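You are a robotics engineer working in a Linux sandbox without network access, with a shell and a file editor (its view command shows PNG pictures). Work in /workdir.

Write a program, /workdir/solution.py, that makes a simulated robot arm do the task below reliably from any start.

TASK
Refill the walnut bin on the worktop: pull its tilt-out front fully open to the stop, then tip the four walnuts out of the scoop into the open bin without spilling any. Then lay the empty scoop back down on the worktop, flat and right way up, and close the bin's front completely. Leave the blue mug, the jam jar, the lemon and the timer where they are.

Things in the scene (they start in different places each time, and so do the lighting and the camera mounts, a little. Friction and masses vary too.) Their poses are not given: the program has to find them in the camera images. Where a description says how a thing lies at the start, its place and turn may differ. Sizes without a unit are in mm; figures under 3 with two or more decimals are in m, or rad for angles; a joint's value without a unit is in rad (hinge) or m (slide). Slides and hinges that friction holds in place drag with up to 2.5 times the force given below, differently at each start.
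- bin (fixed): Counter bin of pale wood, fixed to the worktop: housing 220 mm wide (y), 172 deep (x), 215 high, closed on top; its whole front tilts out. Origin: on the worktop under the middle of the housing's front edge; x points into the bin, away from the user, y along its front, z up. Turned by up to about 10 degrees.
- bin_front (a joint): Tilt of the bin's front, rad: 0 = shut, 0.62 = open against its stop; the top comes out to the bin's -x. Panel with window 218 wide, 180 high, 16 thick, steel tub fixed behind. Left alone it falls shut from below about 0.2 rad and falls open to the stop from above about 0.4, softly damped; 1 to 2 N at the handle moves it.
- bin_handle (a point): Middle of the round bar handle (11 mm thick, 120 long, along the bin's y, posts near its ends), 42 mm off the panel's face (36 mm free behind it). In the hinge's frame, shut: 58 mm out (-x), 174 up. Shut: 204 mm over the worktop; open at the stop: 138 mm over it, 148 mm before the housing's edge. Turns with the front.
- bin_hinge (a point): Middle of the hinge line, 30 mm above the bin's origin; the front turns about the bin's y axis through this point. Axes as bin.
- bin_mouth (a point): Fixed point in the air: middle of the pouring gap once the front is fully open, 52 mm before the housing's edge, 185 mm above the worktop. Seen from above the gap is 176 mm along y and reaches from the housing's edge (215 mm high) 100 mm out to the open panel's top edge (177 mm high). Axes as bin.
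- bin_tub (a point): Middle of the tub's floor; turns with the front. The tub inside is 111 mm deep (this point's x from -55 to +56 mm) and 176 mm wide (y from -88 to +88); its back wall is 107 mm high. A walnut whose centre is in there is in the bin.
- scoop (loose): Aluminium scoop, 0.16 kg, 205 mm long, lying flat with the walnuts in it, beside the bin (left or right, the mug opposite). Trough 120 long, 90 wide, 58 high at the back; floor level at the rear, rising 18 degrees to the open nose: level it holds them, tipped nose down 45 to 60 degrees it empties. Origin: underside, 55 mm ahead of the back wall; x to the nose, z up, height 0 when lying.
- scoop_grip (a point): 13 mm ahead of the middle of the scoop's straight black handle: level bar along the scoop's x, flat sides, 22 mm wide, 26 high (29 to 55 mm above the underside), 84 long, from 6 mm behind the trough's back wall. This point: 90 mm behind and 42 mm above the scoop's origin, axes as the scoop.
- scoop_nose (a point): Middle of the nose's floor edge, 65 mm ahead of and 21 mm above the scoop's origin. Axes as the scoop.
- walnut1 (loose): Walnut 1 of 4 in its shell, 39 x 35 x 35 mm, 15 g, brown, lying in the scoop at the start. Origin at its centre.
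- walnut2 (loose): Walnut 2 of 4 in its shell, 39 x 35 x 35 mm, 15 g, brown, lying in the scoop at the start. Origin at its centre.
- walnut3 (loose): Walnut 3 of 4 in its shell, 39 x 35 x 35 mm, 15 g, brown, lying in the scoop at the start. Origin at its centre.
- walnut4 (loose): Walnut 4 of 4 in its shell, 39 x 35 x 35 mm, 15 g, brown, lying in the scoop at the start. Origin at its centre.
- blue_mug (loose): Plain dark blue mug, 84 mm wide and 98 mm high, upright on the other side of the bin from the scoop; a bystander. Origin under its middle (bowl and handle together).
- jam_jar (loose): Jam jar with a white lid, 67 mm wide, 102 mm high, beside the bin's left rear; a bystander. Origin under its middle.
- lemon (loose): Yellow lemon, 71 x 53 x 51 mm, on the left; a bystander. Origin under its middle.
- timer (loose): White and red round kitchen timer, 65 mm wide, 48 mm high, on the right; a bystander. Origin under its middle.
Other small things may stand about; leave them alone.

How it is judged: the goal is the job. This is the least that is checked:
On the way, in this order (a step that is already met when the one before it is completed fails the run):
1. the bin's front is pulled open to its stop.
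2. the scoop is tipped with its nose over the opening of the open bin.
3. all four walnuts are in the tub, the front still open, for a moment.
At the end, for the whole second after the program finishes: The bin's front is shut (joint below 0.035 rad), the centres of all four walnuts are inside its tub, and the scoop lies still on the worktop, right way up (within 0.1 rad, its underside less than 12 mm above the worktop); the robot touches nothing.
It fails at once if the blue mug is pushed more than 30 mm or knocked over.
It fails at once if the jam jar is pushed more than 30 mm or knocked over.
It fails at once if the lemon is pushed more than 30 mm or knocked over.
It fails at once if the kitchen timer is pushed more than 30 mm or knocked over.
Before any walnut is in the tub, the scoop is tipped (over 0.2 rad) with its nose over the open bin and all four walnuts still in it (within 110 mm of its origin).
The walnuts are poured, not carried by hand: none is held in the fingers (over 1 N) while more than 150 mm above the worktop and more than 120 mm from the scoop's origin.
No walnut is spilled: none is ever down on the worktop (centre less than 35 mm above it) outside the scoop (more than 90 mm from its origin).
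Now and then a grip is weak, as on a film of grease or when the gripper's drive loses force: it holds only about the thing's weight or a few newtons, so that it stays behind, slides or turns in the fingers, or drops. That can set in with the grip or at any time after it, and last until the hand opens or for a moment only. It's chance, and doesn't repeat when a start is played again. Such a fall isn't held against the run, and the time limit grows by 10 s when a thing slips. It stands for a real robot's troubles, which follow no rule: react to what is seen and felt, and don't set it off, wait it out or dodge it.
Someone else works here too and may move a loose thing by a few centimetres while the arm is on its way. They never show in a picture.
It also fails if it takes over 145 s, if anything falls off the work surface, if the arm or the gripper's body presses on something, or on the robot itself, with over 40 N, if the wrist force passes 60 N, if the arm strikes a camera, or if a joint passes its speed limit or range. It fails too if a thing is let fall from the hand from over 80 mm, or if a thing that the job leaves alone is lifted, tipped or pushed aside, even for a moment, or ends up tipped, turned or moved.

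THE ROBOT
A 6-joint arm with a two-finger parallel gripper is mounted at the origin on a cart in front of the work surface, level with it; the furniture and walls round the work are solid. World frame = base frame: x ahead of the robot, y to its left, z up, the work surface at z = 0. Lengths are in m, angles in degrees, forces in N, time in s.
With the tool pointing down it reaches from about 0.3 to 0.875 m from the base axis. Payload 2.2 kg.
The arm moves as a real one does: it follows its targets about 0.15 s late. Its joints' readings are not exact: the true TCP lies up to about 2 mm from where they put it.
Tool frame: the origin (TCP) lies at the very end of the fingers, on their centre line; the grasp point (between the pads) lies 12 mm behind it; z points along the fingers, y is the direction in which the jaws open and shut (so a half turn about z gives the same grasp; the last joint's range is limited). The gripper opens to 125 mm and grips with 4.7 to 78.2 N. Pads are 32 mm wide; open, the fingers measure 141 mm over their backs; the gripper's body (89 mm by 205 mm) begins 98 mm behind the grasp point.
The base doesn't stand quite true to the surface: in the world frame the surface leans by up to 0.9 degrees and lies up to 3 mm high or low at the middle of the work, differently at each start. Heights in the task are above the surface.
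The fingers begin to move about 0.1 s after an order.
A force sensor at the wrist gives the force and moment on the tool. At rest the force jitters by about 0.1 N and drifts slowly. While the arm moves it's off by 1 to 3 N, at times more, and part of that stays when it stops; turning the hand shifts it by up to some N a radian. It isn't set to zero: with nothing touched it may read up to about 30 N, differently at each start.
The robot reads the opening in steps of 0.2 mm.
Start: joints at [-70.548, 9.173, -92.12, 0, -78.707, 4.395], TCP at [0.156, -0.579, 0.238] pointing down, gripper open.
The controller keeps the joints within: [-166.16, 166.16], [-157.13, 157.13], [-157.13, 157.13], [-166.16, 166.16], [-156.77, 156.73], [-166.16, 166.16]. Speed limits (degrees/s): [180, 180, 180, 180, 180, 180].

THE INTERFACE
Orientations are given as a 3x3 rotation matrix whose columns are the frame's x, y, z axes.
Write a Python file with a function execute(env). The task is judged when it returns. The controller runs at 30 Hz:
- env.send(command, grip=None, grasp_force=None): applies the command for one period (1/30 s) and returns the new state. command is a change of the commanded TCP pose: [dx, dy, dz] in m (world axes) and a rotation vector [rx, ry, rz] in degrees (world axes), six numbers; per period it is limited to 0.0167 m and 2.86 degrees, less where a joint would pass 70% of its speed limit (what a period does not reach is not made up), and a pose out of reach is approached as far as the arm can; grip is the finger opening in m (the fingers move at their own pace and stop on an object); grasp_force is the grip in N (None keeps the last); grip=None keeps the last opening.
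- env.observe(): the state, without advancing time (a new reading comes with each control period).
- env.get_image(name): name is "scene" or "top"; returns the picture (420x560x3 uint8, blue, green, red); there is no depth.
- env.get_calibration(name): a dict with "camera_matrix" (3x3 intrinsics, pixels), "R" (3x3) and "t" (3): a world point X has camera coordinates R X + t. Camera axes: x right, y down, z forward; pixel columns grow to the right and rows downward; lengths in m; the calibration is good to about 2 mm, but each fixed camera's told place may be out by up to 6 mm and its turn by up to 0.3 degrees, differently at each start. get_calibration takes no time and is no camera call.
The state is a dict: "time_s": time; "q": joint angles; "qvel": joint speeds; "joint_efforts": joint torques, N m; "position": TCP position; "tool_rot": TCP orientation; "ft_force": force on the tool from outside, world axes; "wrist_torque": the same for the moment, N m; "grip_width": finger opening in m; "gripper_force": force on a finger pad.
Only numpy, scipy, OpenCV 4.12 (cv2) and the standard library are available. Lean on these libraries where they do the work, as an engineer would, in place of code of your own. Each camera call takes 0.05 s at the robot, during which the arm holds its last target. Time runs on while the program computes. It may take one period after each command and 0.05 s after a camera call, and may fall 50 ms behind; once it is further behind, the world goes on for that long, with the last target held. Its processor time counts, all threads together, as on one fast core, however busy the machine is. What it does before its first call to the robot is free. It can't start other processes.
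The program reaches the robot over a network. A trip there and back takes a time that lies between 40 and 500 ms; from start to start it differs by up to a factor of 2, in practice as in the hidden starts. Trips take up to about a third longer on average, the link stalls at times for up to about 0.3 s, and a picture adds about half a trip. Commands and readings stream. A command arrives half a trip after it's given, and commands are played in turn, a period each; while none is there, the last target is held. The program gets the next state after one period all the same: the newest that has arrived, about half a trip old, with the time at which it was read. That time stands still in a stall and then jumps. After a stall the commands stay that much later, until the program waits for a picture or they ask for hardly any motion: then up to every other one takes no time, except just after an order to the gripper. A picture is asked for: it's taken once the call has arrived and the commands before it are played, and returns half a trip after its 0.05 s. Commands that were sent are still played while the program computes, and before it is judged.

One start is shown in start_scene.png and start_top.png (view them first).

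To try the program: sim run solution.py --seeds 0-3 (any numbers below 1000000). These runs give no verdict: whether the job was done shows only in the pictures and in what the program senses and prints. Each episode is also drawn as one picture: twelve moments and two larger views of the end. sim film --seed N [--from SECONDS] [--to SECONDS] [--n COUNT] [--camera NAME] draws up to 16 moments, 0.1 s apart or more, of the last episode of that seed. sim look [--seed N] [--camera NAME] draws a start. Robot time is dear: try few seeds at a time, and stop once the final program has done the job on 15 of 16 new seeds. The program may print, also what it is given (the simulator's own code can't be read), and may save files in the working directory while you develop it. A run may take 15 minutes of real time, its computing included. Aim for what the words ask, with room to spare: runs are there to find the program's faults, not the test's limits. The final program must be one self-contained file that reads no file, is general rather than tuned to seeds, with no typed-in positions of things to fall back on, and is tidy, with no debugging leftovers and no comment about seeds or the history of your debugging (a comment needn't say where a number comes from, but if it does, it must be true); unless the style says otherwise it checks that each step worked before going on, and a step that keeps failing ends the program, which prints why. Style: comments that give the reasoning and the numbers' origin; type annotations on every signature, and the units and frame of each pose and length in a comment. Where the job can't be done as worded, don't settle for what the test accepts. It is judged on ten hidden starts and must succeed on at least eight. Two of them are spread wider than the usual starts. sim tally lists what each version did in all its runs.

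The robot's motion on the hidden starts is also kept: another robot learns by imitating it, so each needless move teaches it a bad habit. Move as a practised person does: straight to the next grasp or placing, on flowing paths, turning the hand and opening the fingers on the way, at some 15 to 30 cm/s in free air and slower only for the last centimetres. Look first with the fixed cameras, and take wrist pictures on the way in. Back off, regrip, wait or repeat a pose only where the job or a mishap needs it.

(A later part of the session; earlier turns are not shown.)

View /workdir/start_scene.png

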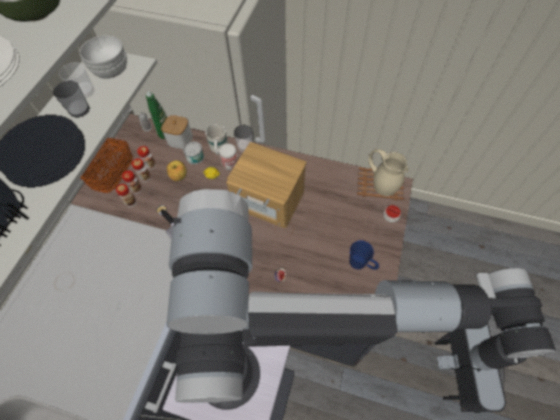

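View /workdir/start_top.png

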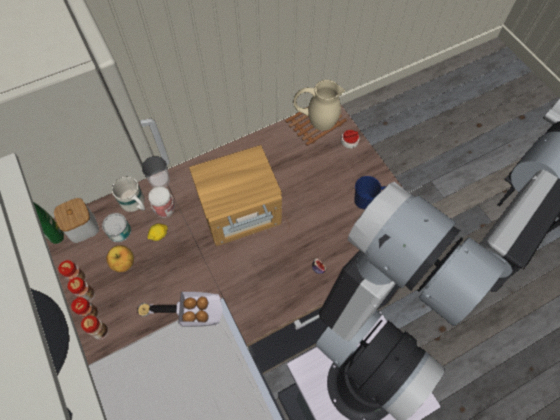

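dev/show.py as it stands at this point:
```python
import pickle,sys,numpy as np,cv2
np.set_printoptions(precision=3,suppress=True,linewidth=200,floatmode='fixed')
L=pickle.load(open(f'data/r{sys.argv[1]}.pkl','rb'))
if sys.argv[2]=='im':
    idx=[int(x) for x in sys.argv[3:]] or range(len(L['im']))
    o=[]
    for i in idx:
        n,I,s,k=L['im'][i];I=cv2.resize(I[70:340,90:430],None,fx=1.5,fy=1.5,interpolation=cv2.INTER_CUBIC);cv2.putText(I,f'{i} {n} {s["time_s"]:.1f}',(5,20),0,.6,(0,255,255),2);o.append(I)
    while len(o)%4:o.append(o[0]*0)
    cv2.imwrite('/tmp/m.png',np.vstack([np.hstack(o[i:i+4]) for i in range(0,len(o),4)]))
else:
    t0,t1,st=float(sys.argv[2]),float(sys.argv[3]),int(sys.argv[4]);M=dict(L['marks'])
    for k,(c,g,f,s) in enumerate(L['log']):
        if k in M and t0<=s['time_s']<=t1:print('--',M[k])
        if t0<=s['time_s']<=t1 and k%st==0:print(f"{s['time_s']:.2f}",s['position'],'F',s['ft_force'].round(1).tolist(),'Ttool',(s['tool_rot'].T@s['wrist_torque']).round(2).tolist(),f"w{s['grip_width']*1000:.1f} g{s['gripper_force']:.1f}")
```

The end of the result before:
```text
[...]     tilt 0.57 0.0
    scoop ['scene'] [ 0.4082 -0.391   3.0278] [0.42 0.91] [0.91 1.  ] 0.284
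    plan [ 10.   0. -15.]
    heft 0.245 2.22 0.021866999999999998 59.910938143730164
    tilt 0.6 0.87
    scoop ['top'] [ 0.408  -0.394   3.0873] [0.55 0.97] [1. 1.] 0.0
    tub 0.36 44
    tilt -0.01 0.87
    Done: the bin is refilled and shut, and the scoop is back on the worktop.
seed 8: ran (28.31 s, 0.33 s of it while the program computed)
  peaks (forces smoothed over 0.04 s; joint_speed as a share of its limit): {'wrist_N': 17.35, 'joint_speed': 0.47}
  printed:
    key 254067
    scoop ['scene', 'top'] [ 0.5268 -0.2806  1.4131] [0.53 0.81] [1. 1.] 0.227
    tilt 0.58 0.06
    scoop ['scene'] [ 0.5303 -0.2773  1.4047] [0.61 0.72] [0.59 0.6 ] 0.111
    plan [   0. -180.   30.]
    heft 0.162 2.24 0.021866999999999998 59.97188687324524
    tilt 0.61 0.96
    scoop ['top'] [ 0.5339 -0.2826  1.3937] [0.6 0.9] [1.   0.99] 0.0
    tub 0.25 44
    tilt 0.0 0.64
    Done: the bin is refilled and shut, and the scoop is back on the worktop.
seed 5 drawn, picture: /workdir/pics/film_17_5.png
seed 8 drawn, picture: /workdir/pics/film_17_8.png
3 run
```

View /workdir/pics/film_17_8.png

```bash
cd /workdir; wc -l dev/part*; python3 dev/show.py 247408 im;  python3 dev/show.py 254067 0 30 6
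```

View /tmp/m.png

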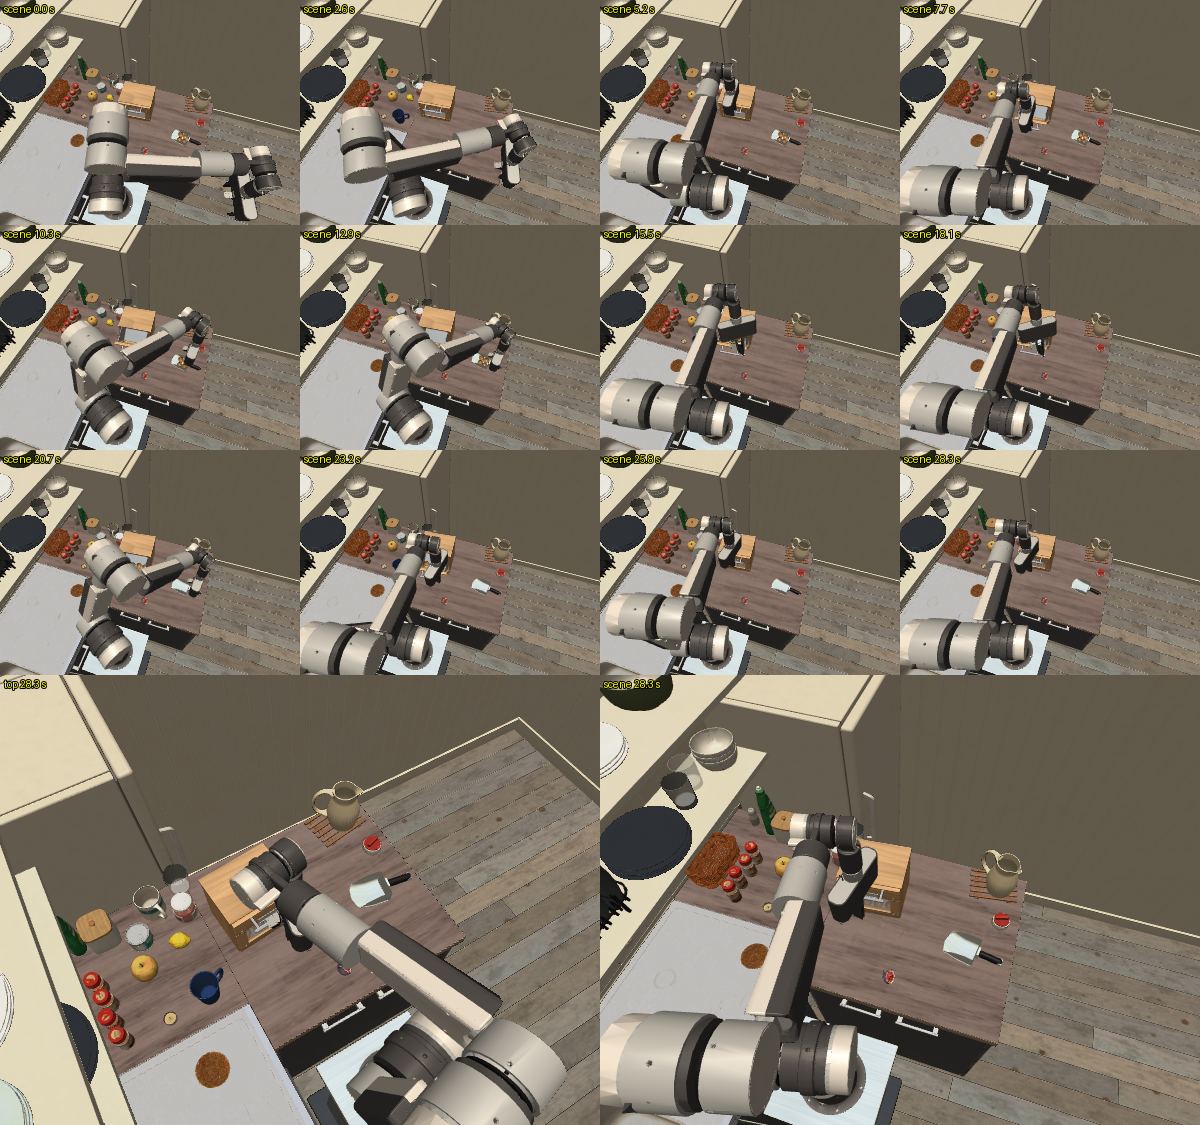

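```text
  509 dev/part1.py
  218 dev/part2.py
  409 dev/part3.py
 1136 total
1.22 [ 0.155 -0.574  0.233] F [-0.1, 0.3, 6.2] Ttool [0.05, -0.09, -0.01] w125.1 g0.0
1.43 [ 0.155 -0.574  0.233] F [-0.1, 0.4, 6.2] Ttool [0.05, -0.09, -0.01] w125.1 g0.0
1.62 [ 0.155 -0.574  0.233] F [-0.2, 0.5, 5.9] Ttool [0.06, -0.09, -0.02] w125.1 g0.0
1.82 [ 0.156 -0.574  0.235] F [-1.3, -0.5, 6.2] Ttool [-0.04, 0.0, 0.0] w93.0 g0.0
2.02 [ 0.169 -0.554  0.237] F [-1.1, -0.1, 5.5] Ttool [0.0, -0.02, -0.0] w44.1 g0.0
2.23 [ 0.194 -0.510  0.239] F [0.3, 0.9, 6.0] Ttool [0.05, -0.09, -0.01] w40.0 g0.0
2.42 [ 0.221 -0.464  0.239] F [0.5, 0.5, 5.6] Ttool [0.05, -0.11, 0.0] w40.0 g0.0
2.62 [ 0.248 -0.417  0.239] F [0.1, -0.5, 4.7] Ttool [0.06, -0.11, -0.01] w40.0 g0.0
2.83 [ 0.274 -0.370  0.240] F [0.3, -0.1, 6.1] Ttool [0.05, -0.1, -0.01] w40.0 g0.0
3.02 [ 0.300 -0.323  0.240] F [-2.1, -0.0, 6.6] Ttool [0.04, -0.11, -0.0] w40.0 g0.0
3.23 [ 0.327 -0.276  0.240] F [-0.5, 0.7, 5.7] Ttool [0.05, -0.1, -0.01] w40.0 g0.0
3.42 [ 0.353 -0.229  0.240] F [-1.3, 1.3, 7.3] Ttool [0.04, -0.1, -0.01] w40.0 g0.0
3.62 [ 0.379 -0.182  0.240] F [-1.5, 1.0, 7.5] Ttool [0.03, -0.11, -0.01] w40.0 g0.0
3.82 [ 0.402 -0.137  0.239] F [0.5, 0.3, 5.5] Ttool [0.05, -0.1, -0.01] w40.0 g0.0
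4.03 [ 0.430 -0.088  0.239] F [-1.3, 2.6, 6.8] Ttool [0.05, -0.1, -0.02] w40.0 g0.0
4.22 [ 0.456 -0.041  0.239] F [-1.7, 1.0, 6.5] Ttool [0.06, -0.11, -0.02] w40.0 g0.0
4.42 [0.482 0.006 0.239] F [-0.6, 0.8, 5.9] Ttool [0.06, -0.11, -0.02] w40.0 g0.0
4.62 [0.506 0.047 0.236] F [0.8, 2.3, 8.2] Ttool [0.13, -0.2, -0.02] w40.0 g0.0
4.83 [0.518 0.068 0.219] F [-0.6, 2.1, 6.3] Ttool [0.02, -0.18, -0.02] w40.0 g0.0
5.03 [0.521 0.069 0.203] F [-1.1, 0.4, 6.0] Ttool [0.06, -0.11, -0.02] w40.0 g0.0
5.22 [0.521 0.069 0.192] F [-0.4, 1.2, 5.9] Ttool [0.05, -0.1, -0.01] w40.0 g0.0
5.42 [0.521 0.070 0.190] F [-0.9, 0.9, 6.2] Ttool [0.07, -0.11, -0.02] w38.0 g0.0
5.62 [0.522 0.070 0.189] F [0.2, 1.2, 7.0] Ttool [0.31, -0.08, 0.01] w10.8 g6.0
5.83 [0.521 0.070 0.189] F [0.1, 1.8, 11.3] Ttool [0.17, -0.19, 0.01] w10.8 g6.0
6.02 [0.511 0.069 0.185] F [0.4, 0.9, 10.8] Ttool [0.21, -0.16, 0.01] w10.8 g6.0
6.22 [0.490 0.067 0.175] F [-0.5, 1.4, 8.0] Ttool [0.35, -0.09, 0.01] w10.8 g6.0
6.42 [0.470 0.065 0.162] F [-0.0, 0.8, 6.9] Ttool [0.3, -0.06, 0.01] w10.8 g6.0
6.62 [0.451 0.063 0.147] F [0.0, 2.2, 7.1] Ttool [0.19, -0.07, 0.01] w10.8 g6.0
6.83 [0.436 0.062 0.131] F [-0.8, 0.8, 4.9] Ttool [0.22, -0.05, 0.01] w10.8 g6.0
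7.09 [0.432 0.061 0.125] F [-0.7, 0.8, 13.4] Ttool [0.13, -0.03, 0.0] w10.8 g6.0
7.29 [0.430 0.061 0.123] F [-0.6, 1.2, 6.0] Ttool [0.07, -0.13, -0.02] w27.4 g0.0
7.49 [0.430 0.061 0.123] F [-0.2, 1.4, 6.5] Ttool [0.16, -0.12, -0.01] w28.0 g0.0
7.69 [0.429 0.061 0.143] F [-0.9, 0.4, 5.1] Ttool [0.07, -0.1, -0.02] w28.0 g0.0
7.89 [0.431 0.061 0.191] F [-0.8, 1.4, 5.8] Ttool [0.05, -0.12, -0.02] w51.2 g0.0
8.09 [0.434 0.051 0.229] F [-1.2, 3.9, 7.9] Ttool [0.04, -0.27, -0.02] w61.9 g0.0
8.29 [0.440 0.011 0.229] F [-0.6, 0.7, 7.3] Ttool [0.03, -0.11, -0.02] w62.1 g0.0
8.49 [ 0.449 -0.039  0.214] F [-1.3, 2.6, 4.9] Ttool [0.05, -0.1, -0.02] w62.1 g0.0
8.69 [ 0.459 -0.090  0.198] F [-0.3, 1.3, 6.3] Ttool [0.06, -0.1, -0.04] w62.1 g0.0
8.89 [ 0.468 -0.140  0.182] F [0.3, 1.7, 5.6] Ttool [0.06, -0.11, -0.04] w62.1 g0.0
9.09 [ 0.478 -0.191  0.165] F [-1.9, 1.3, 7.9] Ttool [0.05, -0.1, -0.04] w62.1 g0.0
9.29 [ 0.488 -0.241  0.149] F [-0.9, 1.8, 6.9] Ttool [0.05, -0.11, -0.04] w62.1 g0.0
10.17 [ 0.504 -0.322  0.125] F [-1.8, 2.3, 6.2] Ttool [0.05, -0.1, -0.04] w62.1 g0.0
10.37 [ 0.504 -0.322  0.125] F [-1.4, 2.1, 6.2] Ttool [0.04, -0.11, -0.04] w62.1 g0.0
10.57 [ 0.504 -0.323  0.124] F [-2.1, 2.6, 6.6] Ttool [0.03, -0.14, -0.04] w62.1 g0.0
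10.77 [ 0.508 -0.335  0.117] F [-1.8, 2.2, 6.4] Ttool [0.02, -0.17, -0.06] w62.1 g0.0
10.96 [ 0.513 -0.359  0.089] F [-3.1, 1.5, 6.2] Ttool [0.1, -0.01, -0.04] w62.1 g0.0
11.17 [ 0.515 -0.366  0.060] F [-1.3, 2.0, 5.7] Ttool [0.07, -0.08, -0.05] w62.1 g0.0
11.37 [ 0.516 -0.367  0.043] F [-1.5, 1.3, 5.8] Ttool [0.05, -0.1, -0.04] w62.1 g0.0
11.57 [ 0.515 -0.366  0.031] F [-1.4, 2.2, 6.2] Ttool [0.04, -0.1, -0.05] w62.1 g0.0
11.77 [ 0.516 -0.366  0.028] F [-1.7, 2.2, 6.4] Ttool [0.05, -0.1, -0.04] w62.1 g0.0
11.96 [ 0.515 -0.366  0.027] F [-2.3, 2.6, 7.1] Ttool [0.07, -0.16, -0.07] w23.2 g7.3
12.17 [ 0.516 -0.366  0.027] F [-1.8, 2.2, 7.2] Ttool [-0.02, -0.13, -0.02] w21.9 g60.0
12.37 [ 0.514 -0.365  0.028] F [-2.3, 2.3, 3.3] Ttool [-0.03, 0.06, -0.06] w21.9 g60.0
12.57 [ 0.515 -0.366  0.037] F [-1.6, 2.1, 3.6] Ttool [0.04, 0.07, -0.05] w21.9 g60.0
-- carry
12.77 [ 0.515 -0.366  0.041] F [-1.7, 2.2, 4.0] Ttool [0.05, 0.08, -0.04] w21.9 g60.0
12.96 [ 0.515 -0.366  0.042] F [-1.5, 2.1, 3.7] Ttool [0.03, 0.06, -0.05] w21.9 g60.0
13.17 [ 0.515 -0.366  0.042] F [-1.3, 2.2, 3.0] Ttool [0.06, 0.08, -0.04] w21.9 g60.0
13.37 [ 0.514 -0.365  0.057] F [-2.7, 2.6, 1.8] Ttool [0.02, 0.07, -0.04] w21.9 g60.0
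13.56 [ 0.516 -0.366  0.101] F [-0.4, 0.7, 3.5] Ttool [0.07, 0.07, -0.05] w21.9 g60.0
13.77 [ 0.516 -0.366  0.157] F [-2.0, 3.0, 4.8] Ttool [0.06, 0.1, -0.05] w21.9 g60.0
13.96 [ 0.512 -0.356  0.199] F [-2.5, 1.1, 4.8] Ttool [0.01, 0.18, -0.05] w21.9 g60.0
14.17 [ 0.498 -0.315  0.220] F [-2.6, 2.7, 3.7] Ttool [0.04, 0.09, -0.07] w21.9 g60.0
14.36 [ 0.481 -0.267  0.229] F [-2.2, 5.8, 4.0] Ttool [0.03, 0.06, -0.06] w21.9 g60.0
14.56 [ 0.463 -0.216  0.238] F [-3.2, 5.7, 4.4] Ttool [0.02, 0.08, -0.08] w21.9 g60.0
14.76 [ 0.445 -0.166  0.247] F [-1.6, 5.4, 2.8] Ttool [0.03, 0.07, -0.09] w21.9 g60.0
14.96 [ 0.427 -0.116  0.256] F [-2.1, 5.4, 4.8] Ttool [0.01, 0.08, -0.1] w21.9 g60.0
15.17 [ 0.409 -0.065  0.266] F [-2.6, 7.1, 2.4] Ttool [-0.11, 0.09, -0.1] w21.9 g60.0
15.37 [ 0.400 -0.036  0.272] F [-3.3, 7.6, 3.7] Ttool [-0.12, -0.12, -0.11] w21.9 g60.0
15.57 [ 0.406 -0.025  0.277] F [-1.4, 7.6, 4.4] Ttool [0.03, -0.66, -0.1] w21.9 g60.0
15.77 [ 0.415 -0.019  0.290] F [0.5, 5.3, 3.4] Ttool [0.06, -0.95, -0.09] w21.9 g60.0
15.97 [ 0.426 -0.012  0.305] F [-0.9, 5.8, 4.6] Ttool [0.06, -1.22, -0.08] w21.9 g60.0
16.16 [ 0.438 -0.004  0.317] F [0.7, 8.0, 5.8] Ttool [0.06, -1.48, -0.09] w21.9 g60.0
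16.37 [0.451 0.006 0.327] F [1.6, 8.4, 6.2] Ttool [0.08, -1.71, -0.08] w21.9 g60.0
16.57 [0.460 0.012 0.331] F [0.8, 7.5, 5.5] Ttool [0.08, -1.91, -0.07] w21.9 g60.0
-- back
16.77 [0.460 0.013 0.335] F [0.2, 8.6, 6.6] Ttool [0.07, -1.8, -0.07] w21.9 g60.0
16.96 [0.460 0.013 0.335] F [0.4, 8.3, 6.4] Ttool [0.08, -1.82, -0.07] w21.9 g60.0
17.17 [0.459 0.013 0.335] F [0.4, 8.1, 6.4] Ttool [0.07, -1.83, -0.08] w21.9 g60.0
17.36 [0.459 0.012 0.333] F [1.6, 9.2, 6.3] Ttool [0.1, -1.86, -0.06] w21.9 g60.0
17.57 [0.447 0.004 0.323] F [0.1, 8.8, 6.4] Ttool [0.07, -1.76, -0.08] w21.9 g60.0
17.77 [ 0.426 -0.011  0.307] F [0.3, 9.7, 6.5] Ttool [0.08, -1.25, -0.08] w21.9 g60.0
17.97 [ 0.407 -0.023  0.285] F [-0.6, 5.7, 5.6] Ttool [0.06, -0.82, -0.08] w21.9 g60.0
18.17 [ 0.397 -0.032  0.273] F [-2.5, 6.2, 5.9] Ttool [-0.06, -0.26, -0.11] w21.9 g60.0
18.37 [ 0.402 -0.057  0.267] F [-4.3, 6.6, 6.1] Ttool [-0.11, 0.01, -0.11] w21.9 g60.0
18.56 [ 0.416 -0.100  0.257] F [-2.2, 5.0, 5.3] Ttool [0.01, 0.03, -0.1] w21.9 g60.0
18.77 [ 0.435 -0.151  0.247] F [-1.4, 3.2, 4.3] Ttool [0.04, 0.02, -0.09] w21.9 g60.0
18.96 [ 0.452 -0.199  0.239] F [-2.8, 5.3, 4.2] Ttool [0.04, 0.02, -0.08] w21.9 g60.0
19.17 [ 0.471 -0.251  0.229] F [-3.7, 3.0, 4.8] Ttool [0.05, 0.01, -0.07] w21.9 g60.0
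19.37 [ 0.489 -0.301  0.220] F [-0.3, 3.5, 5.2] Ttool [0.06, 0.03, -0.06] w21.9 g60.0
19.57 [ 0.506 -0.345  0.205] F [-0.9, 1.1, 4.5] Ttool [0.16, 0.15, -0.06] w21.9 g60.0
19.77 [ 0.513 -0.364  0.168] F [-1.7, 0.6, 5.6] Ttool [0.13, 0.12, -0.05] w21.9 g60.0
19.96 [ 0.514 -0.365  0.118] F [-2.6, 1.7, 4.6] Ttool [0.04, 0.01, -0.05] w21.9 g60.0
20.17 [ 0.513 -0.365  0.066] F [-2.3, 2.3, 2.9] Ttool [0.05, 0.03, -0.05] w21.9 g60.0
20.37 [ 0.515 -0.365  0.039] F [-0.8, 1.5, 4.2] Ttool [0.05, 0.01, -0.05] w21.9 g60.0
-- laid
20.56 [ 0.516 -0.366  0.030] F [-1.8, 2.1, 4.4] Ttool [0.06, 0.02, -0.05] w21.9 g60.0
20.77 [ 0.516 -0.366  0.028] F [-2.1, 2.4, 5.9] Ttool [0.02, -0.1, -0.05] w23.8 g0.0
20.97 [ 0.516 -0.366  0.028] F [-1.7, 2.0, 6.4] Ttool [0.06, -0.1, -0.03] w59.9 g0.0
21.16 [ 0.515 -0.366  0.028] F [-0.8, 1.5, 5.4] Ttool [0.13, -0.06, -0.05] w62.1 g0.0
21.37 [ 0.513 -0.365  0.053] F [-4.0, 2.9, 4.7] Ttool [0.05, -0.09, -0.05] w62.1 g0.0
21.57 [ 0.514 -0.359  0.098] F [-1.9, 0.4, 7.5] Ttool [0.1, 0.01, -0.05] w29.9 g0.0
21.77 [ 0.503 -0.322  0.120] F [-2.2, 1.9, 5.3] Ttool [0.04, -0.07, -0.03] w0.8 g0.0
21.97 [ 0.489 -0.271  0.129] F [-2.0, 1.1, 5.0] Ttool [0.04, -0.09, -0.04] w0.4 g0.0
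22.17 [ 0.474 -0.220  0.138] F [-1.9, 1.3, 6.3] Ttool [0.05, -0.11, -0.05] w0.4 g0.0
22.37 [ 0.459 -0.168  0.147] F [-1.6, 2.3, 5.4] Ttool [0.03, -0.1, -0.04] w0.4 g0.0
22.56 [ 0.445 -0.119  0.155] F [-1.8, 3.3, 4.7] Ttool [0.04, -0.09, -0.04] w0.4 g0.0
23.43 [ 0.409 -0.002  0.171] F [-1.9, 2.0, 6.1] Ttool [0.05, -0.1, -0.05] w0.4 g0.0
23.64 [ 0.408 -0.001  0.170] F [-1.7, 2.0, 6.1] Ttool [0.05, -0.1, -0.05] w0.4 g0.0
23.83 [ 0.408 -0.001  0.170] F [-1.6, 2.0, 6.0] Ttool [0.06, -0.1, -0.06] w0.4 g0.0
24.03 [0.407 0.000 0.169] F [-2.1, 1.1, 7.2] Ttool [0.04, -0.03, -0.04] w0.4 g0.0
24.24 [0.403 0.019 0.152] F [-2.0, 2.4, 6.2] Ttool [0.08, -0.05, -0.05] w0.4 g0.0
24.43 [0.397 0.046 0.126] F [-2.5, 3.5, 4.8] Ttool [-0.05, -0.17, -0.04] w0.4 g0.0
24.64 [0.408 0.058 0.118] F [-2.4, 2.2, 5.0] Ttool [0.03, -0.12, -0.06] w0.4 g0.0
24.83 [0.422 0.060 0.129] F [-10.1, 0.5, 10.2] Ttool [-1.62, 0.45, -0.13] w0.4 g3.6
25.04 [0.438 0.062 0.146] F [-11.1, 1.5, 14.9] Ttool [-2.38, 0.48, -0.18] w0.4 g5.5
25.24 [0.456 0.063 0.160] F [-12.9, 1.3, 16.5] Ttool [-2.33, 0.5, -0.17] w0.4 g4.9
25.44 [0.479 0.066 0.171] F [-1.0, 2.3, 6.5] Ttool [-0.03, -0.13, -0.06] w0.4 g0.2
25.63 [0.496 0.067 0.178] F [-0.9, 2.7, 6.9] Ttool [0.08, -0.12, -0.05] w0.4 g0.0
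25.84 [0.503 0.068 0.181] F [-1.5, 2.2, 6.4] Ttool [0.07, -0.1, -0.04] w0.4 g0.0
26.04 [0.503 0.068 0.182] F [-0.9, 2.6, 5.1] Ttool [0.09, -0.12, -0.03] w0.4 g0.0
```

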